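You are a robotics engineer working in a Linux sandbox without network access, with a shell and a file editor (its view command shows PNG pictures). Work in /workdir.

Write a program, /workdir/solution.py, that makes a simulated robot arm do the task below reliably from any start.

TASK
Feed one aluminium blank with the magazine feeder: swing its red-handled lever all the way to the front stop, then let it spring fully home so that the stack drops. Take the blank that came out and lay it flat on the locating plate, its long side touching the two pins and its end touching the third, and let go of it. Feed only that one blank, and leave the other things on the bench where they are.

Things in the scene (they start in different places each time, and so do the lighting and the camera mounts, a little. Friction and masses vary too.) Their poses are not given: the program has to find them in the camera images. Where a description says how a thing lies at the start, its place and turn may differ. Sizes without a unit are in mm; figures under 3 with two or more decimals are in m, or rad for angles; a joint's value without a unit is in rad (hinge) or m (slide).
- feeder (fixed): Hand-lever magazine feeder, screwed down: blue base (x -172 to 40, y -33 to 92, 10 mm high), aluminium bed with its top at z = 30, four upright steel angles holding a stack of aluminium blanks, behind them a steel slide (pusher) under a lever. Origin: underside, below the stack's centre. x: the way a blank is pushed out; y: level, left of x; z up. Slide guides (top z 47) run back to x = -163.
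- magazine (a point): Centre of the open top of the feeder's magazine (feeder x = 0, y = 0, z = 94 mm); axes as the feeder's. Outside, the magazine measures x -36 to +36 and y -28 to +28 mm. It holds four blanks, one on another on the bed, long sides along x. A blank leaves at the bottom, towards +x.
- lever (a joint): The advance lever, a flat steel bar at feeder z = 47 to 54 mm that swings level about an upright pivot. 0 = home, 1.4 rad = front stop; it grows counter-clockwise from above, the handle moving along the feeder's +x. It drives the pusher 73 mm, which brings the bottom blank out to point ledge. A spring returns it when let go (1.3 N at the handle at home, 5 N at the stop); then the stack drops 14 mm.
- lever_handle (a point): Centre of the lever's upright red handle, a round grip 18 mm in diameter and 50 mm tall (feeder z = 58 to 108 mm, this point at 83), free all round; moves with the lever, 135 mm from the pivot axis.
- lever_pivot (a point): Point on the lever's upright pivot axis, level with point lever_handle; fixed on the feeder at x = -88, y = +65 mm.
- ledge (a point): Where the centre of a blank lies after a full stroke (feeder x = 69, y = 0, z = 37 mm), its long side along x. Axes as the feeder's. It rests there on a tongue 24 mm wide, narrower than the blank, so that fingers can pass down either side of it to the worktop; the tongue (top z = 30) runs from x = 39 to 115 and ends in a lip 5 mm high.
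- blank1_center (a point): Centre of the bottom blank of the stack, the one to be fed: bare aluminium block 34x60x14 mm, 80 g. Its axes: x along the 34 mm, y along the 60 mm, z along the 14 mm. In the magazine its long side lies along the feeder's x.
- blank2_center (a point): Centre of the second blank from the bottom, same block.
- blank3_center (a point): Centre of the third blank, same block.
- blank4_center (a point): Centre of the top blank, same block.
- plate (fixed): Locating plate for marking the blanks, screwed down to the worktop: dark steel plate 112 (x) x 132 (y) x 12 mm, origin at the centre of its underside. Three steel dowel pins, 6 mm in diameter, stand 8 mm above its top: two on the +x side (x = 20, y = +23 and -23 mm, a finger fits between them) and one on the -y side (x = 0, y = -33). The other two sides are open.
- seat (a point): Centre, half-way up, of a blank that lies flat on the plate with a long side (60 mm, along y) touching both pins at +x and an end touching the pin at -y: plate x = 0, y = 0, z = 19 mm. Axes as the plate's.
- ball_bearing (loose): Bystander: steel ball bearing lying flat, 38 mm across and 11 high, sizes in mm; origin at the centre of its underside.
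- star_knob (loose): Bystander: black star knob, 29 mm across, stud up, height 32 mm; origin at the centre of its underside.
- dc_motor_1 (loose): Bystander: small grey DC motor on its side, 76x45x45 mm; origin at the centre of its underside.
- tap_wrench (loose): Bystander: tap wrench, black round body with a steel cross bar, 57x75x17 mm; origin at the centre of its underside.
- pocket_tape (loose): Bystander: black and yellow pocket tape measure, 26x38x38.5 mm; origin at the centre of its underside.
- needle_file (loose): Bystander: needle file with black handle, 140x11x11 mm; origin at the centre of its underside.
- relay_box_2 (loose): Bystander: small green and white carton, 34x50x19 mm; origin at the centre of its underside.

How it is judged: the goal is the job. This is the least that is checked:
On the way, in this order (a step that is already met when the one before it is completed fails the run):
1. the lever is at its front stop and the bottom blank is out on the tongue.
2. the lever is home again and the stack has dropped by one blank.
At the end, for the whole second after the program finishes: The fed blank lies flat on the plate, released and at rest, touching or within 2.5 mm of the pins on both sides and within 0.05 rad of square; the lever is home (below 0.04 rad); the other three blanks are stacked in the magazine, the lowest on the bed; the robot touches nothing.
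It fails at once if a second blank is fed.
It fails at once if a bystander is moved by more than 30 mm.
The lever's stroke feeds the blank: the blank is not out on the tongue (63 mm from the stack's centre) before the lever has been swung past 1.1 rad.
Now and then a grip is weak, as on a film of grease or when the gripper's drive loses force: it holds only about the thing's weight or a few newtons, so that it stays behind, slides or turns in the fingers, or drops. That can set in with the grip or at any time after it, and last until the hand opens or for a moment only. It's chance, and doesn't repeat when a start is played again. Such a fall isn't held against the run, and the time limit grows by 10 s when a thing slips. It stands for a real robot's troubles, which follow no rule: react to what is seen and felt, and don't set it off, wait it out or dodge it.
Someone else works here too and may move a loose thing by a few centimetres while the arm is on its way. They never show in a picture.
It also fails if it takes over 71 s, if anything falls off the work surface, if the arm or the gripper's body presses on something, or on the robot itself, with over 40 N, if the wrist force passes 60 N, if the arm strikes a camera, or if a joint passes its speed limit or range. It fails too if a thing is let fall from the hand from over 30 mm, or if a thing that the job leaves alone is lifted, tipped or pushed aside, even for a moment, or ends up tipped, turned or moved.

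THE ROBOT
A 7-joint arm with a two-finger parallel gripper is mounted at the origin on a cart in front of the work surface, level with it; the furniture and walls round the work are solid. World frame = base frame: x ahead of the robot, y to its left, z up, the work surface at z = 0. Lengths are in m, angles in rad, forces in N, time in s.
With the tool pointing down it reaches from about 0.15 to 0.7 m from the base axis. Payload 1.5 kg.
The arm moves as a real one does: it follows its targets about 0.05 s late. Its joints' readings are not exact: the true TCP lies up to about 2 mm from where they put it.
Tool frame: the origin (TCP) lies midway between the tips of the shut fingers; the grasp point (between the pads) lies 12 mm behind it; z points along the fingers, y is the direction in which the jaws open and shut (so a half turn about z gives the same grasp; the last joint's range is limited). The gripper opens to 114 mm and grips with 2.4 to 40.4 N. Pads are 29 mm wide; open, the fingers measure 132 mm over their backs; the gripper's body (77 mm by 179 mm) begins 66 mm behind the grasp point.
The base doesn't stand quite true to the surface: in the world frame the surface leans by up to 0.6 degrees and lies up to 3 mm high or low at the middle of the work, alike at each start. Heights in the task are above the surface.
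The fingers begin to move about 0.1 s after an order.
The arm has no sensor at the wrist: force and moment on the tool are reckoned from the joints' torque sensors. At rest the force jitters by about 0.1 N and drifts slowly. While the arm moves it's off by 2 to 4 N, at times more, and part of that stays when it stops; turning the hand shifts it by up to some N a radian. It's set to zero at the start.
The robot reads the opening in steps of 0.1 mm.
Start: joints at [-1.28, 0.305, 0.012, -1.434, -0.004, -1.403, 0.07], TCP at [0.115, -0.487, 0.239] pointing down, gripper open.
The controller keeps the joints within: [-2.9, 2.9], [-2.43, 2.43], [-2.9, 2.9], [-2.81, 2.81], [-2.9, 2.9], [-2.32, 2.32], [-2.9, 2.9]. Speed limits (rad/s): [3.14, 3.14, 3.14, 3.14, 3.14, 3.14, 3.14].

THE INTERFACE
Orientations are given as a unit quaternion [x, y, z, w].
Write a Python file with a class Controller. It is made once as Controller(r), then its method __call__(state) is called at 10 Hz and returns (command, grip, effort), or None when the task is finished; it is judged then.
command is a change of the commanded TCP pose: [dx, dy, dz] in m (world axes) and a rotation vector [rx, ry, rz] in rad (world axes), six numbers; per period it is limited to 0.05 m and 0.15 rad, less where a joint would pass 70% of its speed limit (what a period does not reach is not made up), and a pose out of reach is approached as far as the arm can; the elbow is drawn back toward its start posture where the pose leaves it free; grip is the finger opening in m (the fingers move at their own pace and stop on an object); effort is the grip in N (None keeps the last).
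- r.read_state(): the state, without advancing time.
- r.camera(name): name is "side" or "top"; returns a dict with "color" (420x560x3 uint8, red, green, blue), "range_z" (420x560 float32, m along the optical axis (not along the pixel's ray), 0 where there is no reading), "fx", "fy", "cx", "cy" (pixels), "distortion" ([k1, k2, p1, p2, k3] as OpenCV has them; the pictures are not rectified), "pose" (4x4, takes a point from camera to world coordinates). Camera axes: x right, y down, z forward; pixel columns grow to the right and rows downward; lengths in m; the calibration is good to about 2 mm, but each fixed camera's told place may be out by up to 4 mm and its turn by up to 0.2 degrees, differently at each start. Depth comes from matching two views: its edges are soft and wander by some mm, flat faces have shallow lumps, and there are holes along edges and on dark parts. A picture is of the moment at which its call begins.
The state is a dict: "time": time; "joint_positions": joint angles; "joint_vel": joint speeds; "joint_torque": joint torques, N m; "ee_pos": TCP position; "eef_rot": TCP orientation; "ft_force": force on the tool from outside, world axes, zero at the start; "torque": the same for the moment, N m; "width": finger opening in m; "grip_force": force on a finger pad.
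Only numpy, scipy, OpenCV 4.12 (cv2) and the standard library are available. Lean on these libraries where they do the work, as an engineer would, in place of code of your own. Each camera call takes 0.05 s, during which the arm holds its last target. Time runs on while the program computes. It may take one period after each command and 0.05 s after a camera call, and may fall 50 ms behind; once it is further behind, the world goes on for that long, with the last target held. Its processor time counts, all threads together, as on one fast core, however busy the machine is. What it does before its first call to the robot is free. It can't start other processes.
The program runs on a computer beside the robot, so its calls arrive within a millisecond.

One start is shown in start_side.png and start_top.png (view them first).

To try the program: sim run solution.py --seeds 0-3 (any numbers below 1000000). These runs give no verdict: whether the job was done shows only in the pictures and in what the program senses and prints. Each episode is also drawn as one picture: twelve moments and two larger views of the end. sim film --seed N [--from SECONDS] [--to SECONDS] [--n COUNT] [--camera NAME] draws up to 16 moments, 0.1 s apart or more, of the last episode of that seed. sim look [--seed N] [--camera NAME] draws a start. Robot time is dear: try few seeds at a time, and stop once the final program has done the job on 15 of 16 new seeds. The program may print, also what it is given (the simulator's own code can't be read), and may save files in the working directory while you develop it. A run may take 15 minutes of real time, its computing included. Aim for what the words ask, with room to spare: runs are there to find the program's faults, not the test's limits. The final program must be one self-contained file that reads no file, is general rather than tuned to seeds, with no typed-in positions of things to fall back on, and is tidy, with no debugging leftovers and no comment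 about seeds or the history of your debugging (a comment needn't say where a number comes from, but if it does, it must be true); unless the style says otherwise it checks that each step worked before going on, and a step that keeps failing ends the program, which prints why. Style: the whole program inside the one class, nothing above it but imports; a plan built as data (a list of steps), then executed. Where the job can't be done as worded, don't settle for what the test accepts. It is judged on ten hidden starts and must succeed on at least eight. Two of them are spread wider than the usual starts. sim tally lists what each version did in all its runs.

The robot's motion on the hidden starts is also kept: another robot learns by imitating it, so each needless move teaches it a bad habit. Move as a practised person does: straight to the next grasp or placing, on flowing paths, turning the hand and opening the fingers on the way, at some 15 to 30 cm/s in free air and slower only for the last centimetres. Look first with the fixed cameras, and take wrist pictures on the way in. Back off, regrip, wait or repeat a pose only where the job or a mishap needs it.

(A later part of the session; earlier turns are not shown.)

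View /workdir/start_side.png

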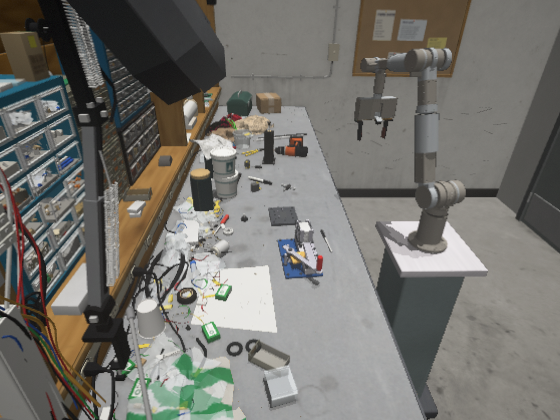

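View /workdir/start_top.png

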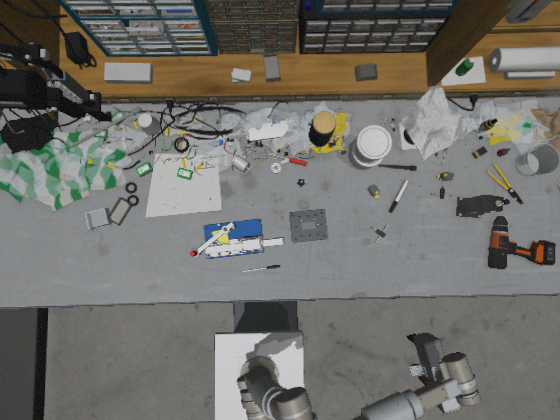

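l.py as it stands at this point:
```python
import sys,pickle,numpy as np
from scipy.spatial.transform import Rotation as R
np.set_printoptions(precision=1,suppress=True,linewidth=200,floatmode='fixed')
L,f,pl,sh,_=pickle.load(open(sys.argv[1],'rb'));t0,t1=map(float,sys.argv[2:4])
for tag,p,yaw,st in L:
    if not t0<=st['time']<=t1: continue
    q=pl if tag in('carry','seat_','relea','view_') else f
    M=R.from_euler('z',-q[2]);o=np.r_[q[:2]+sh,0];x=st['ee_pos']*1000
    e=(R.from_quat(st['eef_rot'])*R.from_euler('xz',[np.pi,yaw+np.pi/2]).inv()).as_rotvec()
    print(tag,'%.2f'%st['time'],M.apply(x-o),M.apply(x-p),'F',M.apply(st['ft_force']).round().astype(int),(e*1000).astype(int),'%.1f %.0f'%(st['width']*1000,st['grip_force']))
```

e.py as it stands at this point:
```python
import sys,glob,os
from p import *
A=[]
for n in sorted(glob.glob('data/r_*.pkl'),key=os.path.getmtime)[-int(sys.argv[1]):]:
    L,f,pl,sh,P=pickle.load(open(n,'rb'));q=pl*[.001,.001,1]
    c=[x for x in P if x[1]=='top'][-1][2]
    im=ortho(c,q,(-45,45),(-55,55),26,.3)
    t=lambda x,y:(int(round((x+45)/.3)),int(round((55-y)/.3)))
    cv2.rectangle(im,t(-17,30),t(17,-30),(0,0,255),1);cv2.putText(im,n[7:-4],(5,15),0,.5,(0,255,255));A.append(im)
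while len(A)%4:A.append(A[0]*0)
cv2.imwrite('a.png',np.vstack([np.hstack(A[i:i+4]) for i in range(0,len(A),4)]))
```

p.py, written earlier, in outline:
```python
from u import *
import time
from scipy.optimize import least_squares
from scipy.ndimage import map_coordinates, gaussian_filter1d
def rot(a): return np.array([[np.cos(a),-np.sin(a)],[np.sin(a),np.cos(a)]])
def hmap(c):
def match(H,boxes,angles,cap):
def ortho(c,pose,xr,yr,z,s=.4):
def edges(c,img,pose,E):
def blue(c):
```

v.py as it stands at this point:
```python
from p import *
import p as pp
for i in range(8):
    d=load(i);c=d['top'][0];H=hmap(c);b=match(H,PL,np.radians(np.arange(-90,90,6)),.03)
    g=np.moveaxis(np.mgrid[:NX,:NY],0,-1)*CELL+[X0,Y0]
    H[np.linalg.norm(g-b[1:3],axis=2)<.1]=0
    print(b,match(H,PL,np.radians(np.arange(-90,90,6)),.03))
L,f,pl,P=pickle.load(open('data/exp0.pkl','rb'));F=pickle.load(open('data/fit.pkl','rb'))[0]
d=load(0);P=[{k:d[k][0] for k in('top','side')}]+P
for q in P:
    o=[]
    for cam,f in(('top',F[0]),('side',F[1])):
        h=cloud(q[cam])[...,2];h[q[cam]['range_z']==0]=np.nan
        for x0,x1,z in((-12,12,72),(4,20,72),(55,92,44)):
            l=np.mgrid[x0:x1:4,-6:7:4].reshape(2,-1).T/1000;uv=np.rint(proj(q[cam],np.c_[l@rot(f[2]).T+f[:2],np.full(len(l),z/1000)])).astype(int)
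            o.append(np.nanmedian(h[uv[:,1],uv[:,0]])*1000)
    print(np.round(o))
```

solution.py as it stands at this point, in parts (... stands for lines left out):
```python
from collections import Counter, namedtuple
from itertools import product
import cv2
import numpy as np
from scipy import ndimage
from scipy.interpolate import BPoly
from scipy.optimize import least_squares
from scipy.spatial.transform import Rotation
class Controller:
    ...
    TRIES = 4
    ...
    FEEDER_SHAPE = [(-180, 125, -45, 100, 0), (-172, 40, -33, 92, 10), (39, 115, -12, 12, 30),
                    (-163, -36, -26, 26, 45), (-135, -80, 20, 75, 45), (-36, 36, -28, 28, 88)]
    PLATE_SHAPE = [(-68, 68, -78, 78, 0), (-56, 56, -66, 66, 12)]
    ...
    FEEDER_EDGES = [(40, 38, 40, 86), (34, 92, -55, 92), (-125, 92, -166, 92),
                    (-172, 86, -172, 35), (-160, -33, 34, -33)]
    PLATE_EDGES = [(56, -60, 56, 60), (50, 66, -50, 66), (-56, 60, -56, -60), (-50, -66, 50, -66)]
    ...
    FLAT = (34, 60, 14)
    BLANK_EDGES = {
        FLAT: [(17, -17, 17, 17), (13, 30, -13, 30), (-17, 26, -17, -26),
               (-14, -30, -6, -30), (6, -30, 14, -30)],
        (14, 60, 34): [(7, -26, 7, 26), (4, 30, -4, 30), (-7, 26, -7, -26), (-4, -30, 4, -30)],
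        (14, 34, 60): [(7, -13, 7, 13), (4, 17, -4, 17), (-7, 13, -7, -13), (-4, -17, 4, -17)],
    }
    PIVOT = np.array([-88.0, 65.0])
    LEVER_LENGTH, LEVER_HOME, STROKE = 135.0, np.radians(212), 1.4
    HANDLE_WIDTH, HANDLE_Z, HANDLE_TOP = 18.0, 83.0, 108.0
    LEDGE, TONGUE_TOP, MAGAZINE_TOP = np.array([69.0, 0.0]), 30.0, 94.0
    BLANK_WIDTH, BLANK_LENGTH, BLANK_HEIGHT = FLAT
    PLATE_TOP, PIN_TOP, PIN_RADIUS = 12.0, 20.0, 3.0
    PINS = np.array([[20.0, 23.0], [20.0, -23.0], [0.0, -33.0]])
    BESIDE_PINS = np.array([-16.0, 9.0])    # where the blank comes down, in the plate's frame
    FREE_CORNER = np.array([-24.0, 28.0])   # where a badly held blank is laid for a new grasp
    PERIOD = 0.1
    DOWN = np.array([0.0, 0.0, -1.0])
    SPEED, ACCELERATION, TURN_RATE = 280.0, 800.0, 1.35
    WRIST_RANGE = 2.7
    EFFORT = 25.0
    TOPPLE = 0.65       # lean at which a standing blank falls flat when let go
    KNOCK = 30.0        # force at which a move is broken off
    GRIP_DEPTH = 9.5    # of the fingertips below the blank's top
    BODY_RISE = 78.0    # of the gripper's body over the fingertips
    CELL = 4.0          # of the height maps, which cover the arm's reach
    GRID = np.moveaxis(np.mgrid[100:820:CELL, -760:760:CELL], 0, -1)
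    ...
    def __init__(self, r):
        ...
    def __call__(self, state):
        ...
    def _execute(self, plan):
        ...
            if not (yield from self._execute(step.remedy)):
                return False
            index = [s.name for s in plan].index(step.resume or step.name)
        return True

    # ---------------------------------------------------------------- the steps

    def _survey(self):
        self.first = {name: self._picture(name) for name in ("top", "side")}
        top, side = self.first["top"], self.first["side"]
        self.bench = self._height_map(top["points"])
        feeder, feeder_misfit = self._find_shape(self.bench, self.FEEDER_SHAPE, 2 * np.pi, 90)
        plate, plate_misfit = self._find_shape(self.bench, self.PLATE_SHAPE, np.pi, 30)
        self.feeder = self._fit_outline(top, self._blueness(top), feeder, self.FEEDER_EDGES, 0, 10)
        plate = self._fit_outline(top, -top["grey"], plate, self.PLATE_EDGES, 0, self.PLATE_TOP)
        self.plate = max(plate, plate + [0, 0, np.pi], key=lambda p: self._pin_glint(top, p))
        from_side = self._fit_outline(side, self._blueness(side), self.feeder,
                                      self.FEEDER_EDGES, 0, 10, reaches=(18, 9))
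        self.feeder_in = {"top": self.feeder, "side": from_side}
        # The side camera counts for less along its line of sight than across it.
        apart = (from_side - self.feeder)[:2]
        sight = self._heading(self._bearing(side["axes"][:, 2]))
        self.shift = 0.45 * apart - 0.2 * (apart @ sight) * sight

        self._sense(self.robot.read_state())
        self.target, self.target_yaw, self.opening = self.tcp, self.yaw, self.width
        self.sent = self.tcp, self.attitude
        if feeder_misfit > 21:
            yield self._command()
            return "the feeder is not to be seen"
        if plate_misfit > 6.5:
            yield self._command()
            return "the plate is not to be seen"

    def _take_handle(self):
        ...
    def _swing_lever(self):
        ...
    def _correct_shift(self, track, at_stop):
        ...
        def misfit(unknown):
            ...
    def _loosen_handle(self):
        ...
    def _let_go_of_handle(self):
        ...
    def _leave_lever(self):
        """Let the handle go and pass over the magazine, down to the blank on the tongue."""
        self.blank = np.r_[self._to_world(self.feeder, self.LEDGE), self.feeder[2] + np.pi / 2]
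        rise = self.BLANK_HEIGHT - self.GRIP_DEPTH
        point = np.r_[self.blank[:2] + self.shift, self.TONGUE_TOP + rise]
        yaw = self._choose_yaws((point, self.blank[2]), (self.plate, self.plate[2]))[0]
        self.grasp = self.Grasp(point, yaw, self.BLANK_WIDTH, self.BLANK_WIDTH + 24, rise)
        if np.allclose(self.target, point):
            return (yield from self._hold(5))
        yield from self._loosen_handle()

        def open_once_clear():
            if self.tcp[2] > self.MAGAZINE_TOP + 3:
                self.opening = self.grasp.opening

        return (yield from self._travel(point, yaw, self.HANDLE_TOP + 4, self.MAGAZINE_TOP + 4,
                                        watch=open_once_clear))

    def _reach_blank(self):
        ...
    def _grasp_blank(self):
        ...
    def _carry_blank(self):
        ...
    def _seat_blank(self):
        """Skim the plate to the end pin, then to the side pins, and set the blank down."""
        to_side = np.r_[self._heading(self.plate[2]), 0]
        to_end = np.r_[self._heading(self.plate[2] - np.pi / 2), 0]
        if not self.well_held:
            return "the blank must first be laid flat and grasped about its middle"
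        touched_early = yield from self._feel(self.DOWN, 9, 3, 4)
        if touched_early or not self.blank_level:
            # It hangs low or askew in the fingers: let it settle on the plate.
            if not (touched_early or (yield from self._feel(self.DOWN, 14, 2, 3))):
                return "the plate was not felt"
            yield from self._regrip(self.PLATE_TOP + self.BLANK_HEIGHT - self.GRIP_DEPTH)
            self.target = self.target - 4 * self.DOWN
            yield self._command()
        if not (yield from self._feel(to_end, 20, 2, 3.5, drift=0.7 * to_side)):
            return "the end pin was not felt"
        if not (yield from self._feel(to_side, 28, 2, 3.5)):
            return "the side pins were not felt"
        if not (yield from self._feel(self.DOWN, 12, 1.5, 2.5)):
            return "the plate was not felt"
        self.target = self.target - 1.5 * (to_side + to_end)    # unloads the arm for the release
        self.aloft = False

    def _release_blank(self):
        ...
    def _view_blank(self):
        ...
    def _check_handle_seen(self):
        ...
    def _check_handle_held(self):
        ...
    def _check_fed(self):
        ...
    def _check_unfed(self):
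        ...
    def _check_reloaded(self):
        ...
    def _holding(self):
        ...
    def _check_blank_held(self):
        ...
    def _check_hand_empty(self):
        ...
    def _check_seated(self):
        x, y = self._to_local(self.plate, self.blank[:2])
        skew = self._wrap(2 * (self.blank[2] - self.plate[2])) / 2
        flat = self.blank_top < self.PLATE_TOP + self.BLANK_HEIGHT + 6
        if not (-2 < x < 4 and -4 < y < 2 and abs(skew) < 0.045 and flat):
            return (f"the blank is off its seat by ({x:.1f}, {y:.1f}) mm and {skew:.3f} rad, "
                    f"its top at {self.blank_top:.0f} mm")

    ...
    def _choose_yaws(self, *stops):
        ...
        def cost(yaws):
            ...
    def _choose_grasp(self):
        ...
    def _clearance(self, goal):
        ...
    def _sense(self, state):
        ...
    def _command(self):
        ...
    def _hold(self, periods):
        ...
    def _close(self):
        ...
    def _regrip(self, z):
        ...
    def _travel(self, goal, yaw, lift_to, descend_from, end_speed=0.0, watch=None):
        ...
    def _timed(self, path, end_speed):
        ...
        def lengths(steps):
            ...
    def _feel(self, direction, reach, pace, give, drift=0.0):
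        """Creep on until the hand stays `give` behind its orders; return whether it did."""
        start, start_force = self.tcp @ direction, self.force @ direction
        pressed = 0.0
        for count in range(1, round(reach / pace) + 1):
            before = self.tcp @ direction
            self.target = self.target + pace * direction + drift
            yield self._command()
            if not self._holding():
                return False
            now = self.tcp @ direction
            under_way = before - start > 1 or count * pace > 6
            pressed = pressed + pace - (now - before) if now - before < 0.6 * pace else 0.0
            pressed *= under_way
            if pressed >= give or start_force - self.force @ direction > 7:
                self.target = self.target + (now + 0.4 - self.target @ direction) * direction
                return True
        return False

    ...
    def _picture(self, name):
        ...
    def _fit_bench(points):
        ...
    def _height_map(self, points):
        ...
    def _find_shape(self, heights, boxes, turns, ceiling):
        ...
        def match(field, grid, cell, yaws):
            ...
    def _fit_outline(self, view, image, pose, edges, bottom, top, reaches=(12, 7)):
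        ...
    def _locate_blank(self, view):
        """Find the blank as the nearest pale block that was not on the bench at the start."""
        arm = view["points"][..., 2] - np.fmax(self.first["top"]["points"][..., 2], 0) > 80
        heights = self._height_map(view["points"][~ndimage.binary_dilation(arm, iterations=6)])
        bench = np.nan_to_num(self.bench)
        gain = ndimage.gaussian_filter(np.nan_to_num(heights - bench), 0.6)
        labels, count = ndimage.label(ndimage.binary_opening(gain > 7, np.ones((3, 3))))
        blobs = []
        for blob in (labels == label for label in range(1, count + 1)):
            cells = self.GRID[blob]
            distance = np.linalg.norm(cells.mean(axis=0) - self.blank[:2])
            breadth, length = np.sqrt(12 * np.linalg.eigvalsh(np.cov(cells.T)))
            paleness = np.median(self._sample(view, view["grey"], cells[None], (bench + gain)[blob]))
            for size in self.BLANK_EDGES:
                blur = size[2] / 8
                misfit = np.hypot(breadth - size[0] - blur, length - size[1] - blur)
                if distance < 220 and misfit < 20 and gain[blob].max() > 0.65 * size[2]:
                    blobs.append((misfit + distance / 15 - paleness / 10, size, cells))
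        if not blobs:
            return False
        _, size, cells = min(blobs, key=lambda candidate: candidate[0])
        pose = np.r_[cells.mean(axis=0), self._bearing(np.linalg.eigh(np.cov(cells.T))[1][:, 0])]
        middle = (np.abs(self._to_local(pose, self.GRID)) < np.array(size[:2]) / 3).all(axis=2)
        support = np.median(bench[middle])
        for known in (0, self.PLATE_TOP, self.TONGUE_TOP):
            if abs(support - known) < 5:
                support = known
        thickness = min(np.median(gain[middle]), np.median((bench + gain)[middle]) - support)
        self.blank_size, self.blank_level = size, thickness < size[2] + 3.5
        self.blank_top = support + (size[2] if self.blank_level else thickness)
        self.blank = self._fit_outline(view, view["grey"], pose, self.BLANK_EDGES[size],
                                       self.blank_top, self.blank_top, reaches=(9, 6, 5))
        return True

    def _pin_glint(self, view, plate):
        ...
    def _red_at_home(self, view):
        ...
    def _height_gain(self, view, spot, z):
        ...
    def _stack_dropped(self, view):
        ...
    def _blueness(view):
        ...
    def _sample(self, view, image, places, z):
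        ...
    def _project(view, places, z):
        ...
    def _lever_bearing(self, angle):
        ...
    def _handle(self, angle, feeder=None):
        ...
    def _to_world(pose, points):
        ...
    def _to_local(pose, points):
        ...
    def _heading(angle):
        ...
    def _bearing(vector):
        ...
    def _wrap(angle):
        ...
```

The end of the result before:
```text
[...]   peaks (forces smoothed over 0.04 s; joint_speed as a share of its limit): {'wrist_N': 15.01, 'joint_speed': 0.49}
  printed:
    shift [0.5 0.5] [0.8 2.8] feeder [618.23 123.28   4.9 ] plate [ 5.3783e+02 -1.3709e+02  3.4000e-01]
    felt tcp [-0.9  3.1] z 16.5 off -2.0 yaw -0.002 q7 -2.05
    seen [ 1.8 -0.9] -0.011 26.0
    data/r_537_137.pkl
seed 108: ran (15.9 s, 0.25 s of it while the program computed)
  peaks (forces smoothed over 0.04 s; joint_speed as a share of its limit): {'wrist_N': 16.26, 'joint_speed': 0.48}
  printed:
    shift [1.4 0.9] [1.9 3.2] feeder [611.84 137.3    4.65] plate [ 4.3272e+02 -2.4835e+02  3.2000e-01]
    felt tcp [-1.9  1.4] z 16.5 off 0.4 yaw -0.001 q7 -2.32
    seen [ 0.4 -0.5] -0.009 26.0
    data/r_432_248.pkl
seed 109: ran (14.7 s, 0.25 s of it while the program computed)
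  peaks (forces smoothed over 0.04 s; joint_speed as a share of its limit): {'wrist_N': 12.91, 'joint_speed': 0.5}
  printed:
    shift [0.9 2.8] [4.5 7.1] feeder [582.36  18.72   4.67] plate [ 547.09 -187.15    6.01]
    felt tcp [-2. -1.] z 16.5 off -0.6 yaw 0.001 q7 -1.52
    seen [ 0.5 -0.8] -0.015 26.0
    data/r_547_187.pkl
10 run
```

```bash
cd /workdir; python3 l.py data/r_591_366.pkl 10 12.7; echo; python3 l.py data/r_619_129.pkl 9.5 12.8; echo;  python3 l.py data/r_642_243.pkl 11.7 13.3; python3 e.py 11
cat > v.py <<'E'
from p import *
import glob
for n in sorted(glob.glob('data/r_*.pkl')):
    L,f,pl,sh,P=pickle.load(open(n,'rb'));q=pl*[.001,.001,1]
    V=[x for x in P if x[0]=='view_']
    if not V: continue
    c=V[-1][2];im=ortho(c,q,(-45,45),(-55,55),26,.25).astype(float).mean(2)
    o=[]
    for xa,xb,ya in((-24,-11,27),(11,24,16)):
        ys=np.arange(-ya,ya+.1,.5);r=im[np.rint((55-ys)*4).astype(int)][:,int((xa+45)*4):int((xb+45)*4)]
        r=r if xa>0 else r[:,::-1]
        w=((r-r[:,-4:].mean())/(r[:,:4].mean(1,keepdims=True)-r[:,-4:].mean())).sum(1)/4+11
        k=np.polyfit(ys,w*np.sign(xa),1);o+=[-k[0],k[1]]
    ax=c['pose'][:2,0];print(n,np.round(o,3),'yaw to pixel grid %.3f'%((pl[2]-np.arctan2(ax[1],ax[0])+np.pi/4)%(np.pi/2)-np.pi/4))
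E
python3 v.py
```

View /workdir/a.png

```text
carry 10.03 [-27.9  75.6  69.7] [-3.1 12.5  3.8] F [-3  2 -1] [ 0 -7  8] 33.9 25
carry 10.12 [-23.5  48.7  67.1] [-3.0 11.8  4.5] F [-2  1 -1] [ 0 -7  6] 33.9 25
carry 10.22 [-19.6  21.9  63.0] [-2.3  4.1  4.9] F [-2  0 -3] [ -4 -12  -1] 33.9 25
carry 10.32 [-20.4   3.9  57.1] [-4.4 -5.8  7.1] F [-4  0  0] [-11  -6 -13] 33.9 25
carry 10.43 [-18.8   4.1  45.6] [-2.8 -5.6  9.6] F [-3 -1 -2] [ -2  -6 -17] 33.9 25
carry 10.53 [-13.1  10.1  33.0] [2.9 0.4 4.5] F [-3 -1 -2] [  0 -14  -1] 33.9 25
seat_ 10.62 [-14.3  14.1  26.8] [1.7 4.4 1.3] F [-4  0 -1] [ 5 -7  3] 33.9 25
seat_ 10.72 [-15.2  11.3  23.9] [0.8 1.6 1.4] F [-3  1 -2] [ 2 -7  0] 33.9 25
seat_ 10.82 [-16.3   9.2  20.7] [-0.3 -0.5  1.2] F [-3  0 -1] [ 1 -6 -2] 33.9 25
seat_ 10.93 [-17.9   7.8  18.0] [-2.6  0.1 -1.5] F [-2  0 -1] [ 2 -3 -4] 33.9 25
seat_ 11.03 [-17.6   7.5  17.0] [-3.0  1.8 -2.5] F [-3  1 -2] [ 3 -1 -3] 33.9 25
seat_ 11.12 [-15.2   6.5  17.4] [-1.3  2.8 -2.1] F [-3  0 -1] [ 2 -3 -1] 33.9 25
seat_ 11.22 [-13.9   5.4  17.9] [-0.7  3.7 -1.6] F [-3  0 -2] [ 3 -3  0] 33.9 25
seat_ 11.32 [-12.4   4.0  18.1] [-1.2 -1.0 -1.4] F [-2  1  0] [ 1 -6  0] 33.9 25
seat_ 11.43 [-12.5   3.2  18.4] [-3.3 -1.8 -1.1] F [-4  2 -1] [ 2 -3 -5] 33.9 25
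seat_ 11.53 [-9.9  3.0 18.4] [-2.7 -2.0 -1.1] F [-3  0 -2] [ 1 -5 -6] 33.9 25
seat_ 11.62 [-7.7  3.6 18.4] [-2.5 -1.5 -1.1] F [-2  0 -2] [ 2 -5 -5] 33.9 25
seat_ 11.72 [-5.5  3.8 18.5] [-2.3 -1.2 -1.0] F [-3  0 -2] [ 1 -5 -5] 33.9 25
seat_ 11.82 [-3.3  4.0 18.5] [-2.1 -1.0 -1.0] F [-3  0 -1] [ 0 -4 -4] 33.9 25
seat_ 11.93 [-1.3  4.1 18.6] [-2.1 -0.9 -0.9] F [-4  0 -2] [ 0 -4 -3] 33.9 25
seat_ 12.03 [-1.2  4.2 18.2] [-4.0 -0.9 -1.3] F [-6 -1 -1] [ 1  0 -1] 33.9 25
seat_ 12.12 [-1.2  4.0 17.6] [-6.0 -1.1 -1.9] F [-8  0 -1] [ 3  5 -2] 33.8 25
seat_ 12.22 [-1.2  3.2 16.8] [-0.4 -1.8 -1.2] F [-8  2  5] [ 0  2 -2] 33.8 25
seat_ 12.32 [-1.2  3.1 16.7] [-0.5 -1.9  0.2] F [-8  2  8] [ 0 -1 -2] 33.8 25
relea 12.43 [-1.2  3.1 16.7] [ 1.0 -3.4  0.4] F [-6  2  8] [-2 -4 -2] 33.8 25
relea 12.53 [ 1.6  5.6 14.4] [ 3.9 -0.9 -1.9] F [-2 -2 -2] [  0 -13  -5] 40.8 0
view_ 12.62 [ 2.4 11.9 14.3] [ 3.9  5.6 -5.8] F [-2  2 -2] [  5 -10  -1] 51.6 0

carry 9.53 [-14.8  10.3  42.7] [1.2 0.6 7.7] F [0 4 0] [  4  -8 -11] 33.9 25
carry 9.62 [-12.1  13.3  32.7] [3.9 3.6 4.2] F [0 3 1] [  4 -13  -2] 33.9 25
seat_ 9.72 [-15.2  13.8  27.0] [0.8 4.1 1.5] F [0 4 1] [ 4 -4  0] 33.9 25
seat_ 9.82 [-14.9  11.1  24.1] [1.1 1.4 1.6] F [-1  4  1] [ 2 -6 -2] 33.9 25
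seat_ 9.93 [-16.0   9.4  20.8] [ 0.0 -0.3  1.3] F [-1  4  1] [ 2 -5 -4] 33.9 25
seat_ 10.03 [-16.8   8.1  18.4] [-1.5  0.4 -1.1] F [0 3 0] [ 2 -3 -5] 33.9 25
seat_ 10.12 [-17.3   6.8  17.3] [-2.7  1.1 -2.2] F [-1  4 -1] [ 3  0 -4] 33.9 25
seat_ 10.22 [-15.8   5.0  17.7] [-1.9  1.3 -1.8] F [-2  5  0] [ 2 -2 -3] 33.9 25
seat_ 10.32 [-14.4   3.4  18.2] [-1.2  1.7 -1.3] F [-1  6  1] [ 2 -3 -2] 33.9 25
seat_ 10.43 [-13.1   1.8  18.5] [-0.6  2.1 -1.0] F [-1  4  1] [ 2 -4 -1] 33.9 25
seat_ 10.53 [-12.1   0.3  18.6] [-0.3  2.6 -0.9] F [0 4 1] [ 2 -4 -1] 33.9 25
seat_ 10.62 [-11.1   0.3  18.5] [ 0.0  4.6 -1.0] F [0 6 1] [ 3 -4  6] 33.9 25
seat_ 10.72 [-9.8 -0.1 18.6] [ 0.6  6.2 -0.9] F [0 5 0] [ 6 -5  5] 33.9 25
seat_ 10.82 [-9.3 -1.4 18.6] [-0.9 -0.9 -0.9] F [-1  5  0] [ 3 -4  1] 33.9 25
seat_ 10.93 [-7.1 -0.5 18.9] [-0.7 -0.0 -0.6] F [-2  5  0] [ 1 -6 -1] 33.9 25
seat_ 11.03 [-5.7 -1.3 18.9] [-1.3 -0.9 -0.6] F [-1  6  1] [ 2 -5 -3] 33.9 25
seat_ 11.12 [-3.5 -1.3 18.8] [-1.1 -0.8 -0.7] F [0 5 0] [ 1 -5 -3] 33.9 25
seat_ 11.22 [-1.5 -1.3 18.8] [-1.1 -0.8 -0.7] F [-1  4 -1] [ 1 -5 -3] 33.9 25
seat_ 11.32 [-1.3 -1.3 18.5] [-2.9 -0.8 -1.0] F [-2  4  0] [ 1  0 -3] 33.8 25
seat_ 11.43 [-1.2 -1.4 17.8] [-4.8 -0.9 -1.7] F [-4  4  1] [ 3  4 -3] 33.8 25
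seat_ 11.53 [-1.2 -1.8 17.1] [-0.4 -1.3 -0.9] F [-5  6  4] [ 2  2 -5] 33.8 25
seat_ 11.62 [-1.3 -2.3 15.4] [-0.4 -1.8 -1.1] F [-4  5  2] [ 2 -1 -5] 33.9 25
seat_ 11.72 [-1.2 -2.7 14.8] [-0.4 -2.2 -0.2] F [-5  4  2] [ 1 -2 -5] 33.9 25
seat_ 11.82 [-1.2 -2.8 14.1] [-0.4 -2.3  0.6] F [-5  5  3] [ 0 -4 -5] 33.9 25
seat_ 11.93 [-1.2 -2.8 13.6] [-0.4 -2.3  1.6] F [-5  3  3] [ 0 -5 -5] 33.9 25
relea 12.03 [-1.3 -2.7 12.7] [ 1.0 -3.7 -0.5] F [-4  2  6] [-1 -7 -6] 33.9 28
relea 12.12 [ 2.1 -2.6 13.0] [ 4.4 -3.6 -0.2] F [0 2 6] [ -5 -17  -4] 40.9 3
view_ 12.22 [ 1.8  0.8 13.1] [ 3.7  0.2 -3.5] F [1 2 1] [  1 -16  -1] 51.6 1
view_ 12.32 [-4.8  7.0 16.4] [ -4.3   7.5 -10.7] F [-4  1 -1] [ 9  8 -1] 58.9 0
view_ 12.43 [ 1.2  4.7 30.4] [ -0.3   6.8 -12.1] F [0 3 1] [ 6 -3  3] 59.9 0
view_ 12.53 [ 1.1  1.2 45.2] [ 2.4  3.0 -7.5] F [0 5 1] [ 5 -7  0] 60.0 0
view_ 12.62 [-5.7  2.2 55.8] [ 9.7  0.5 -4.2] F [1 6 1] [  4 -11  -1] 60.0 0
view_ 12.72 [-23.7   6.1  63.3] [13.5 -1.1 -3.1] F [2 3 0] [  4 -11  -1] 60.0 0

seat_ 11.71 [-12.3   2.2  17.9] [-1.2  6.1 -1.6] F [-1  1  0] [ 9 -4  1] 33.9 25
seat_ 11.81 [-11.5   2.2  17.7] [-2.4  0.4 -1.8] F [-2  1 -3] [ 7 -3  0] 33.9 25
seat_ 11.91 [-8.7  2.3 18.5] [-1.6  0.5 -1.0] F [-2  0 -2] [ 3 -6 -1] 33.9 25
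seat_ 12.01 [-7.3  2.2 18.4] [-2.2  0.4 -1.1] F [-1  2 -1] [ 4 -5 -4] 33.9 25
seat_ 12.11 [-5.4  2.3 18.3] [-2.3  0.5 -1.2] F [-2 -1 -1] [  4  -4 -11] 33.9 25
seat_ 12.21 [-3.2  2.2 18.3] [-2.1  0.4 -1.2] F [-2  1 -2] [  3  -4 -10] 33.9 25
seat_ 12.31 [-1.3  2.2 18.4] [-2.2  0.4 -1.1] F [-2  1 -1] [ 3 -4 -5] 33.9 25
seat_ 12.41 [-1.2  2.2 18.3] [-4.1  0.4 -1.2] F [-4  2  0] [ 3  0 -2] 33.8 25
seat_ 12.51 [-1.1  2.2 18.1] [-6.0  0.4 -1.4] F [-7  1  1] [ 4  5 -1] 33.8 25
seat_ 12.61 [-1.2  2.2 16.7] [-0.5  0.4 -1.3] F [-8  2 17] [ 3  4 -1] 33.8 25
relea 12.71 [-1.2  2.2 16.6] [ 1.0 -1.1  0.3] F [-5  0  7] [ 1 -2 -1] 33.8 25
relea 12.81 [ 0.9 -1.8 15.1] [ 3.1 -5.1 -1.2] F [-1 -5  0] [ -8 -12  -1] 40.8 0
view_ 12.91 [-1.9 -3.6 15.0] [-0.2 -6.0 -5.0] F [-1 -5  0] [-4 -7 -6] 51.6 0
view_ 13.01 [-5.6 -3.0 20.1] [ -5.6  -2.5 -10.9] F [-1 -4 -2] [ 0  5 -9] 58.9 0
view_ 13.11 [-1.6 -3.8 33.4] [ 0.5 -3.3 -8.3] F [ 1 -4 -1] [-3 -6 -7] 59.9 0
view_ 13.21 [-8.4 -1.7 45.8] [ 7.9 -6.9 -4.0] F [-1 -4  0] [ -2 -11  -7] 60.0 0
data/r_419_122.pkl [ -0.001 -16.339  -0.001  17.607] yaw to pixel grid 0.353
data/r_421_333.pkl [ -0.002 -16.043  -0.01   17.732] yaw to pixel grid 0.248
data/r_425_317.pkl [ -0.006 -15.178   0.005  17.949] yaw to pixel grid -0.212
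data/r_429_261.pkl [ -0.044 -16.53   -0.016  17.203] yaw to pixel grid -0.342
data/r_432_248.pkl [ -0.004 -16.102  -0.003  17.525] yaw to pixel grid 0.298
data/r_492_276.pkl [ -0.016 -16.067  -0.028  17.699] yaw to pixel grid 0.084
data/r_537_137.pkl [  0.011 -13.644   0.003  19.001] yaw to pixel grid 0.362
data/r_542_221.pkl [ -0.007 -15.355  -0.016  18.156] yaw to pixel grid -0.038
data/r_547_187.pkl [  0.009 -16.032   0.012  17.601] yaw to pixel grid -0.291
data/r_567_274.pkl [  0.007 -15.287   0.002  17.963] yaw to pixel grid -0.336
data/r_571_244.pkl [  0.001 -14.921  -0.008  18.481] yaw to pixel grid -0.276
data/r_591_366.pkl [ -0.005 -15.823   0.005  17.435] yaw to pixel grid -0.105
data/r_610_242.pkl [ -0.003 -14.635  -0.009  18.257] yaw to pixel grid -0.095
data/r_619_129.pkl [ -0.018 -13.662   0.02   18.787] yaw to pixel grid 0.047
data/r_642_243.pkl [ -0.014 -14.841  -0.043  17.967] yaw to pixel grid -0.062
data/r_645_190.pkl [  0.003 -15.4    -0.006  17.872] yaw to pixel grid -0.265
```

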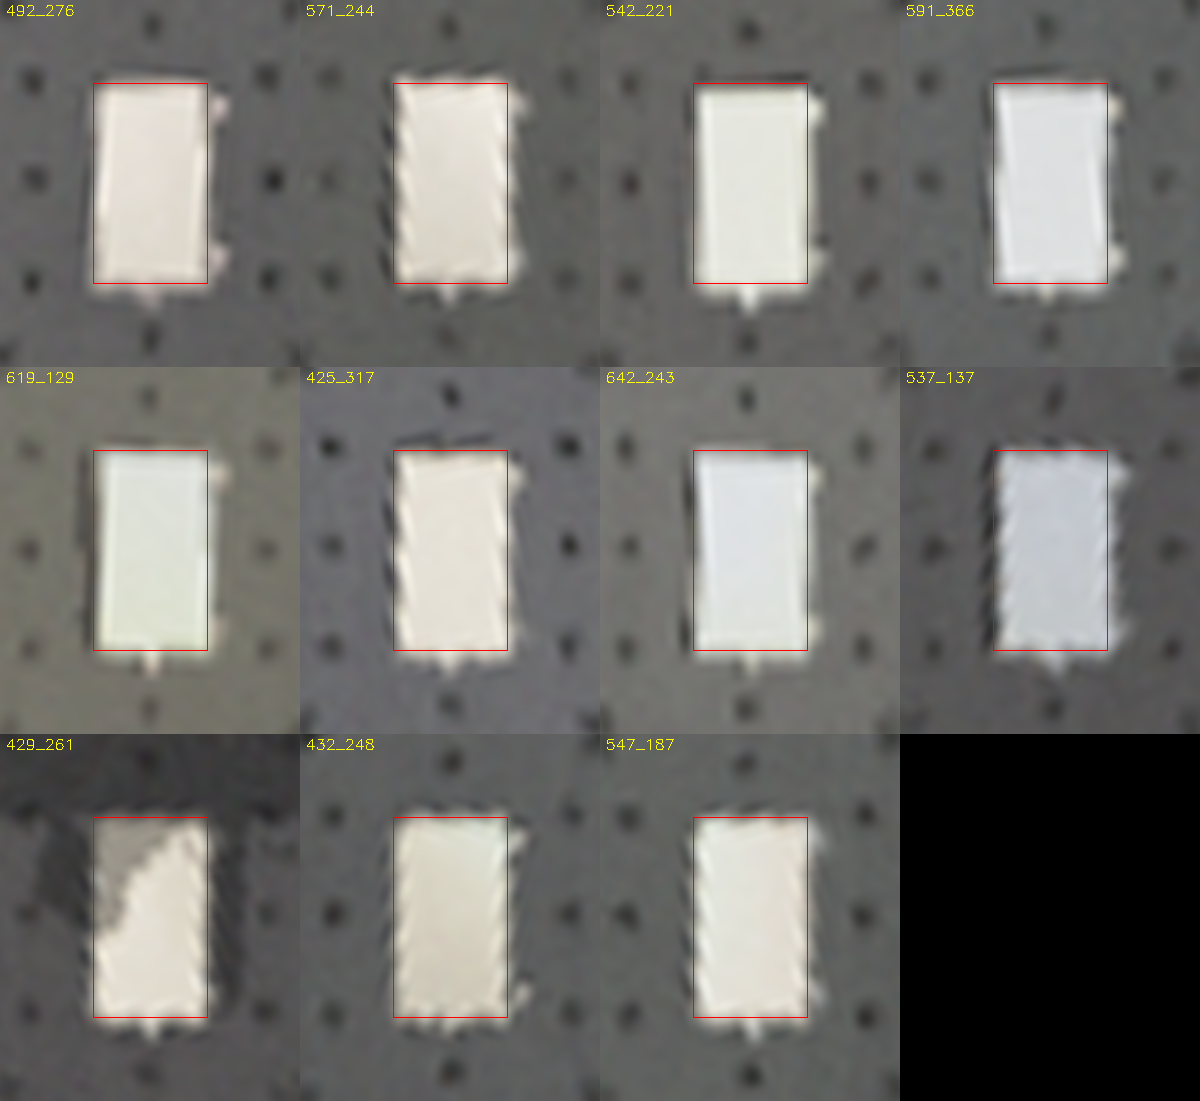

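```bash
cd /workdir; python3 - <<'E'
s=open('solution.py').read()
def R(a,b):
    global s
    assert s.count(a)==1,a
    s=s.replace(a,b)
R('''            pressed = pressed + pace - (now - before) if now - before < 0.6 * pace else 0.0
            pressed *= under_way
''','''            stalled = under_way and now - before < 0.25 * pace
            pressed = pressed + pace - (now - before) if stalled else 0.0
''')
R("self._feel(to_side, 28, 2, 3.5)","self._feel(to_side, 28, 2, 3.5, drift=0.2 * to_end)")
R("self._feel(to_end, 20, 2, 3.5, drift=0.7 * to_side)","self._feel(to_end, 22, 2, 3.5, drift=0.6 * to_side)")
R('''        self.target = self.target - 1.5 * (to_side + to_end)    # unloads the arm for the release
''','''        self.target = self.tcp - to_side - to_end    # unloads the arm for the release
''')
R('''        if not (-2 < x < 4 and -4 < y < 2 and abs(skew) < 0.045 and flat):''','''        # The pins bar +x and -y, and have squared the blank: those limits allow for pixel noise.
        if not (-2 < x < 4 and -4 < y < 2 and abs(skew) < 0.06 and flat):''')
R('''            paleness = np.median(self._sample(view, view["grey"], cells[None], (bench + gain)[blob]))
''','''            tops = bench[blob] + gain[blob]
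            paleness = np.median(self._sample(view, view["grey"], cells[None], tops))
''')
R('''    def _survey(self):
''','''    def _survey(self):
        """Find the feeder and the plate from above; the side camera gives a second opinion."""
''')
R('''        if np.allclose(self.target, point):
''','''        if np.allclose(self.target, point):    # a repeat: the lever may need more time
''')
open('solution.py','w').write(s)
E
awk 'length>100' solution.py; sed -n 1,300p solution.py; sim run solution.py --seeds 200-215
```

```text
from collections import Counter, namedtuple
from itertools import product

import cv2
import numpy as np
from scipy import ndimage
from scipy.interpolate import BPoly
from scipy.optimize import least_squares
from scipy.spatial.transform import Rotation


class Controller:
    """Feeds one blank with the lever and lays it against the pins of the plate.

    Lengths are in mm, angles in rad and forces in N. A pose is (x, y, yaw) on the bench;
    the hand's yaw is the direction in which its jaws open. Poses of things are kept as the
    top camera sees them, and `shift` takes them to where the arm finds them.
    """

    # `act` yields commands. It and `check` return what went wrong, or None. After a failure
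    # the steps of `remedy` are run, and the plan goes on at `resume` (else the same step).
    Step = namedtuple("Step", "name act check remedy resume", defaults=(None, (), None))
    # `span` is the blank's size between the jaws, `rise` the TCP's height over its underside.
    Grasp = namedtuple("Grasp", "point yaw span opening rise")
    TRIES = 4

    # Shapes to look for: boxes (x0, x1, y0, y1, top), later ones drawn over earlier ones.
    FEEDER_SHAPE = [(-180, 125, -45, 100, 0), (-172, 40, -33, 92, 10), (39, 115, -12, 12, 30),
                    (-163, -36, -26, 26, 45), (-135, -80, 20, 75, 45), (-36, 36, -28, 28, 88)]
    PLATE_SHAPE = [(-68, 68, -78, 78, 0), (-56, 56, -66, 66, 12)]
    # Uncovered stretches of their outlines: (x0, y0, x1, y1), counter-clockwise.
    FEEDER_EDGES = [(40, 38, 40, 86), (34, 92, -55, 92), (-125, 92, -166, 92),
                    (-172, 86, -172, 35), (-160, -33, 34, -33)]
    PLATE_EDGES = [(56, -60, 56, 60), (50, 66, -50, 66), (-56, 60, -56, -60), (-50, -66, 50, -66)]
    # The blank's, by its size (x, y, z) as it rests: flat, on edge or on end.
    FLAT = (34, 60, 14)
    BLANK_EDGES = {
        FLAT: [(17, -17, 17, 17), (13, 30, -13, 30), (-17, 26, -17, -26),
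               (-14, -30, -6, -30), (6, -30, 14, -30)],
        (14, 60, 34): [(7, -26, 7, 26), (4, 30, -4, 30), (-7, 26, -7, -26), (-4, -30, 4, -30)],
        (14, 34, 60): [(7, -13, 7, 13), (4, 17, -4, 17), (-7, 13, -7, -13), (-4, -17, 4, -17)],
    }

    PIVOT = np.array([-88.0, 65.0])
    LEVER_LENGTH, LEVER_HOME, STROKE = 135.0, np.radians(212), 1.4
    HANDLE_WIDTH, HANDLE_Z, HANDLE_TOP = 18.0, 83.0, 108.0
    LEDGE, TONGUE_TOP, MAGAZINE_TOP = np.array([69.0, 0.0]), 30.0, 94.0
    BLANK_WIDTH, BLANK_LENGTH, BLANK_HEIGHT = FLAT
    PLATE_TOP, PIN_TOP, PIN_RADIUS = 12.0, 20.0, 3.0
    PINS = np.array([[20.0, 23.0], [20.0, -23.0], [0.0, -33.0]])
    BESIDE_PINS = np.array([-16.0, 9.0])    # where the blank comes down, in the plate's frame
    FREE_CORNER = np.array([-24.0, 28.0])   # where a badly held blank is laid for a new grasp

    PERIOD = 0.1
    DOWN = np.array([0.0, 0.0, -1.0])
    SPEED, ACCELERATION, TURN_RATE = 280.0, 800.0, 1.35
    WRIST_RANGE = 2.7
    EFFORT = 25.0
    TOPPLE = 0.65       # lean at which a standing blank falls flat when let go
    KNOCK = 30.0        # force at which a move is broken off
    GRIP_DEPTH = 9.5    # of the fingertips below the blank's top
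    BODY_RISE = 78.0    # of the gripper's body over the fingertips
    CELL = 4.0          # of the height maps, which cover the arm's reach
    GRID = np.moveaxis(np.mgrid[100:820:CELL, -760:760:CELL], 0, -1)

    # ---------------------------------------------------------------- the plan

    def __init__(self, r):
        self.robot = r
        self.rays = {}
        self.bench_plane = {}
        self.blank_size, self.blank_level = self.FLAT, True
        self.lean = self.target_lean = 0.0
        self.aloft = False
        self.misses = 0
        step = self.Step
        free_lever = [step("let go of the handle", self._let_go_of_handle, self._check_unfed)]
        fetch_blank = [
            step("free the hand", self._release_blank, self._check_hand_empty),
            step("find the blank", self._view_blank, self._choose_grasp),
            step("go to the blank", self._reach_blank, resume="find the blank"),
        ]
        again = {"remedy": fetch_blank, "resume": "grasp the blank"}
        plan = [
            step("find the feeder and the plate", self._survey, self._check_handle_seen),
            step("take the handle", self._take_handle, self._check_handle_held, free_lever),
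            step("swing the lever", self._swing_lever, self._check_fed,
                 free_lever, "take the handle"),
            step("let the lever spring home", self._leave_lever, self._check_reloaded),
            step("grasp the blank", self._grasp_blank, self._check_blank_held, **again),
            step("carry the blank", self._carry_blank, self._check_blank_held, **again),
            step("seat the blank", self._seat_blank, self._check_blank_held, **again),
            step("let go of the blank", self._release_blank, self._check_hand_empty),
            step("withdraw", self._view_blank, self._check_seated, **again),
        ]
        self.commands = self._execute(plan)

    def __call__(self, state):
        self._sense(state)
        return next(self.commands, None)

    def _execute(self, plan):
        """Run the steps in turn; return whether the last one was reached and worked."""
        failures = Counter()
        index = 0
        while index < len(plan):
            step = plan[index]
            problem = (yield from step.act()) or (step.check and step.check())
            if not problem:
                index += 1
                continue
            failures[step.name] += 1
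            if failures[step.name] == self.TRIES:
                print(f"Stopping, as '{step.name}' keeps failing: {problem}.")
                return False
            print(f"'{step.name}' failed at {self.time:.1f} s: {problem}.")
            if not (yield from self._execute(step.remedy)):
                return False
            index = [s.name for s in plan].index(step.resume or step.name)
        return True

    # ---------------------------------------------------------------- the steps

    def _survey(self):
        """Find the feeder and the plate from above; the side camera gives a second opinion."""
        self.first = {name: self._picture(name) for name in ("top", "side")}
        top, side = self.first["top"], self.first["side"]
        self.bench = self._height_map(top["points"])
        feeder, feeder_misfit = self._find_shape(self.bench, self.FEEDER_SHAPE, 2 * np.pi, 90)
        plate, plate_misfit = self._find_shape(self.bench, self.PLATE_SHAPE, np.pi, 30)
        self.feeder = self._fit_outline(top, self._blueness(top), feeder, self.FEEDER_EDGES, 0, 10)
        plate = self._fit_outline(top, -top["grey"], plate, self.PLATE_EDGES, 0, self.PLATE_TOP)
        self.plate = max(plate, plate + [0, 0, np.pi], key=lambda p: self._pin_glint(top, p))
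        from_side = self._fit_outline(side, self._blueness(side), self.feeder,
                                      self.FEEDER_EDGES, 0, 10, reaches=(18, 9))
        self.feeder_in = {"top": self.feeder, "side": from_side}
        # The side camera counts for less along its line of sight than across it.
        apart = (from_side - self.feeder)[:2]
        sight = self._heading(self._bearing(side["axes"][:, 2]))
        self.shift = 0.45 * apart - 0.2 * (apart @ sight) * sight

        self._sense(self.robot.read_state())
        self.target, self.target_yaw, self.opening = self.tcp, self.yaw, self.width
        self.sent = self.tcp, self.attitude
        if feeder_misfit > 21:
            yield self._command()
            return "the feeder is not to be seen"
        if plate_misfit > 6.5:
            yield self._command()
            return "the plate is not to be seen"

    def _take_handle(self):
        goal = np.r_[self._handle(0) + self.shift, self.HANDLE_Z]
        yaw = self._choose_yaws((goal, self._lever_bearing(0) + np.pi / 2))[0]
        self.opening = 64.0
        problem = yield from self._travel(goal, yaw, self.HANDLE_TOP + 8, self.HANDLE_TOP + 2)
        return problem or (yield from self._close())

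    def _swing_lever(self):
        """Lead the handle round its pivot, turning with it, until it stops following."""
        pivot = self._to_world(self.feeder, self.PIVOT) + self.shift
        radius = np.linalg.norm(self.tcp[:2] - pivot)
        first_yaw, height = self.target_yaw, self.tcp[2]
        eased = np.zeros(2)     # outwards and upwards, where the lever cannot follow
        led = angle = pace = pressed = 0.0
        track = []
        while pressed < 6:
            # Should the spring force the jaws apart, the rear finger does the pushing,
            # and the hand turns no further than keeps the front one off the magazine.
            slack = max(self.width - self.HANDLE_WIDTH, 0) / 2
            full_turn = self.STROKE if slack < 3 else 1.5 * np.pi - self.LEVER_HOME
            pace = np.clip(0.4 * (self.STROKE - angle) * radius, 3, min(pace + 6, 17))
            led += pace / radius
            turn = min(angle + 1.5 * pace / radius, full_turn)
            self.target_yaw += np.clip(first_yaw + turn - self.target_yaw, -0.14, 0.14)
            ahead = self._heading(self._lever_bearing(self.target_yaw - first_yaw) + np.pi / 2)
            load = self.force - self.idle_force
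            outwards = load[:2] @ self._heading(self._lever_bearing(angle))
            eased = np.clip(eased + [0.15 * outwards, 0.02 * load[2]], [-5, -2], [5, 2])
            on_arc = pivot + (radius + eased[0]) * self._heading(self._lever_bearing(led))
            self.target = np.r_[on_arc + slack * ahead, height + eased[1]]
            last_angle, last_width = angle, self.width
            yield self._command()

            handle = self.tcp[:2] - ahead * max(self.width - self.HANDLE_WIDTH, 0) / 2
            angle = self._wrap(self._bearing(handle - pivot) - self._lever_bearing(0))
            moved = (angle - last_angle) * radius + abs(self.width - last_width) / 2
            stalled = moved < 0.3 * pace and angle > self.STROKE - 0.1
            pressed = pressed + pace if stalled else 0.0
            if moved > 4:
                track.append(handle)
            if self.width < self.HANDLE_WIDTH - 6:
                return "the handle slipped out of the fingers"
            if np.linalg.norm(self.force) > self.KNOCK + 10 or led > self.STROKE + 0.45:
                return f"the lever met no stop where it should, and is at {angle:.2f} rad"
        self._correct_shift(np.array(track), handle)

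    def _correct_shift(self, track, at_stop):
        """Correct the cameras' error from the arc that the hand was made to follow."""
        pivot = self._to_world(self.feeder, self.PIVOT)
        ahead = self._heading(self._lever_bearing(self.STROKE) + np.pi / 2)

        def misfit(unknown):
            shift, off_centre = unknown[:2], unknown[2]
            radii = np.linalg.norm(track - pivot - shift, axis=1)
            return np.r_[(radii - self.LEVER_LENGTH - off_centre) / 1.5,
                         (at_stop - self._handle(self.STROKE) - shift) @ ahead / 0.7,
                         (shift - self.shift) / 2.5, off_centre / 5]

        self.shift = least_squares(misfit, np.r_[self.shift, 0], loss="soft_l1").x[:2]

    def _loosen_handle(self):
        if self.opening == 0:
            self.opening = max(self.width, self.HANDLE_WIDTH) + 8
            self.target = (self.target + self.tcp) / 2
            yield self._command()

    def _let_go_of_handle(self):
        yield from self._loosen_handle()
        above = self.HANDLE_TOP + 20
        goal = np.r_[self._handle(0) + self.shift, above]
        yaw = self._choose_yaws((goal, self._lever_bearing(0) + np.pi / 2))[0]
        return (yield from self._travel(goal, yaw, above, above))

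    def _leave_lever(self):
        """Let the handle go and pass over the magazine, down to the blank on the tongue."""
        self.blank = np.r_[self._to_world(self.feeder, self.LEDGE), self.feeder[2] + np.pi / 2]
        rise = self.BLANK_HEIGHT - self.GRIP_DEPTH
        point = np.r_[self.blank[:2] + self.shift, self.TONGUE_TOP + rise]
        yaw = self._choose_yaws((point, self.blank[2]), (self.plate, self.plate[2]))[0]
        self.grasp = self.Grasp(point, yaw, self.BLANK_WIDTH, self.BLANK_WIDTH + 24, rise)
        if np.allclose(self.target, point):    # a repeat: the lever may need more time
            return (yield from self._hold(5))
        yield from self._loosen_handle()

        def open_once_clear():
            if self.tcp[2] > self.MAGAZINE_TOP + 3:
                self.opening = self.grasp.opening

        return (yield from self._travel(point, yaw, self.HANDLE_TOP + 4, self.MAGAZINE_TOP + 4,
                                        watch=open_once_clear))

    def _reach_blank(self):
        point = self.grasp.point
        self.opening = self.grasp.opening
        height = max(self._clearance(point), point[2] + 30)
        return (yield from self._travel(point, self.grasp.yaw, height, height))

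    def _grasp_blank(self):
        yield from self._close()
        if self._holding() and self.grip_force < 0.4 * self.EFFORT:
            yield from self._regrip(self.target[2])
        across = self._heading(self.target_yaw + np.pi / 2)
        self.off_centre = (self.blank[:2] + self.shift - self.tcp[:2]) @ across
        self.well_held = (self.blank_size == self.FLAT and self.grasp.span == self.BLANK_WIDTH
                          and abs(self.off_centre) < 7)

    def _carry_blank(self):
        spot = self.BESIDE_PINS if self.well_held else self.FREE_CORNER
        yaw = self.plate[2]
        if self.blank_size != self.FLAT:
            self.target_lean = self.TOPPLE
        elif self.grasp.span == self.BLANK_LENGTH:
            yaw += np.pi / 2
        yaw = self._choose_yaws((self.plate, yaw))[0]
        centre = self._to_world(self.plate, spot) + self.shift
        goal = np.r_[centre - self.off_centre * self._heading(yaw + np.pi / 2),
                     self.PIN_TOP + 4 + self.grasp.rise]
        height = self._clearance(goal) + self.grasp.rise + (0 if self.blank_level else 10)
        self.aloft = True
        return (yield from self._travel(goal, yaw, max(height, self.target[2] + 12), height,
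                                        end_speed=35, watch=self._check_blank_held))

    def _seat_blank(self):
        """Skim the plate to the end pin, then to the side pins, and set the blank down."""
        to_side = np.r_[self._heading(self.plate[2]), 0]
        to_end = np.r_[self._heading(self.plate[2] - np.pi / 2), 0]
        if not self.well_held:
            return "the blank must first be laid flat and grasped about its middle"
        touched_early = yield from self._feel(self.DOWN, 9, 3, 4)
        if touched_early or not self.blank_level:
            # It hangs low or askew in the fingers: let it settle on the plate.
            if not (touched_early or (yield from self._feel(self.DOWN, 14, 2, 3))):
                return "the plate was not felt"
            yield from self._regrip(self.PLATE_TOP + self.BLANK_HEIGHT - self.GRIP_DEPTH)
            self.target = self.target - 4 * self.DOWN
            yield self._command()
        if not (yield from self._feel(to_end, 22, 2, 3.5, drift=0.6 * to_side)):
            return "the end pin was not felt"
        if not (yield from self._feel(to_side, 28, 2, 3.5, drift=0.2 * to_end)):
            return "the side pins were not felt"
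        if not (yield from self._feel(self.DOWN, 12, 1.5, 2.5)):
            return "the plate was not felt"
        self.target = self.tcp - to_side - to_end    # unloads the arm for the release
        self.aloft = False

    def _release_blank(self):
        """Open the hand, after lowering a blank that is still in the air."""
        if self.aloft and self._holding():
            yield from self._feel(self.DOWN, self.target[2], 2.5, 4)
seed 200: ran (15.61 s, 0.26 s of it while the program computed)
  peaks (forces smoothed over 0.04 s; joint_speed as a share of its limit): {'wrist_N': 11.92, 'joint_speed': 0.49}
seed 201: ran (15.81 s, 0.26 s of it while the program computed)
  peaks (forces smoothed over 0.04 s; joint_speed as a share of its limit): {'wrist_N': 15.84, 'joint_speed': 0.52}
seed 202: ran (15.17 s, 0.23 s of it while the program computed)
  peaks (forces smoothed over 0.04 s; joint_speed as a share of its limit): {'wrist_N': 15.84, 'joint_speed': 0.54}
seed 203: ran (15.92 s, 0.27 s of it while the program computed)
  peaks (forces smoothed over 0.04 s; joint_speed as a share of its limit): {'wrist_N': 15.13, 'joint_speed': 0.53}
seed 204: ran (15.94 s, 0.19 s of it while the program computed)
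  peaks (forces smoothed over 0.04 s; joint_speed as a share of its limit): {'wrist_N': 16.81, 'joint_speed': 0.53}
seed 205: ran (14.84 s, 0.19 s of it while the program computed)
  peaks (forces smoothed over 0.04 s; joint_speed as a share of its limit): {'wrist_N': 15.78, 'joint_speed': 0.5}
seed 206: ran (15.26 s, 0.21 s of it while the program computed)
  peaks (forces smoothed over 0.04 s; joint_speed as a share of its limit): {'wrist_N': 16.54, 'joint_speed': 0.51}
seed 207: ran (16.26 s, 0.21 s of it while the program computed)
  peaks (forces smoothed over 0.04 s; joint_speed as a share of its limit): {'wrist_N': 12.95, 'joint_speed': 0.53}
seed 208: ran (15.48 s, 0.23 s of it while the program computed)
  peaks (forces smoothed over 0.04 s; joint_speed as a share of its limit): {'wrist_N': 16.56, 'joint_speed': 0.53}
seed 209: ran (15.19 s, 0.24 s of it while the program computed)
  peaks (forces smoothed over 0.04 s; joint_speed as a share of its limit): {'wrist_N': 12.36, 'joint_speed': 0.48}
seed 210: ran (14.27 s, 0.22 s of it while the program computed)
  peaks (forces smoothed over 0.04 s; joint_speed as a share of its limit): {'wrist_N': 15.37, 'joint_speed': 0.55}
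seed 211: ran (15.56 s, 0.21 s of it while the program computed)
  peaks (forces smoothed over 0.04 s; joint_speed as a share of its limit): {'wrist_N': 14.17, 'joint_speed': 0.54}
seed 212: ran (14.67 s, 0.22 s of it while the program computed)
  peaks (forces smoothed over 0.04 s; joint_speed as a share of its limit): {'wrist_N': 19.81, 'joint_speed': 0.55}
seed 213: ran (15.87 s, 0.23 s of it while the program computed)
  peaks (forces smoothed over 0.04 s; joint_speed as a share of its limit): {'wrist_N': 12.97, 'joint_speed': 0.5}
seed 214: ran (15.37 s, 0.23 s of it while the program computed)
  peaks (forces smoothed over 0.04 s; joint_speed as a share of its limit): {'wrist_N': 13.55, 'joint_speed': 0.52}
seed 215: ran (15.12 s, 0.27 s of it while the program computed)
  peaks (forces smoothed over 0.04 s; joint_speed as a share of its limit): {'wrist_N': 17.99, 'joint_speed': 0.57}
seed 200 drawn, picture: /workdir/pics/film_58_200.png
seed 201 drawn, picture: /workdir/pics/film_58_201.png
seed 202 drawn, picture: /workdir/pics/film_58_202.png
seed 203 drawn, picture: /workdir/pics/film_58_203.png
seed 204 drawn, picture: /workdir/pics/film_58_204.png
seed 205 drawn, picture: /workdir/pics/film_58_205.png
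seed 206 drawn, picture: /workdir/pics/film_58_206.png
seed 207 drawn, picture: /workdir/pics/film_58_207.png
seed 208 drawn, picture: /workdir/pics/film_58_208.png
seed 209 drawn, picture: /workdir/pics/film_58_209.png
seed 210 drawn, picture: /workdir/pics/film_58_210.png
seed 211 drawn, picture: /workdir/pics/film_58_211.png
seed 212 drawn, picture: /workdir/pics/film_58_212.png
seed 213 drawn, picture: /workdir/pics/film_58_213.png
seed 214 drawn, picture: /workdir/pics/film_58_214.png
seed 215 drawn, picture: /workdir/pics/film_58_215.png
16 run
```

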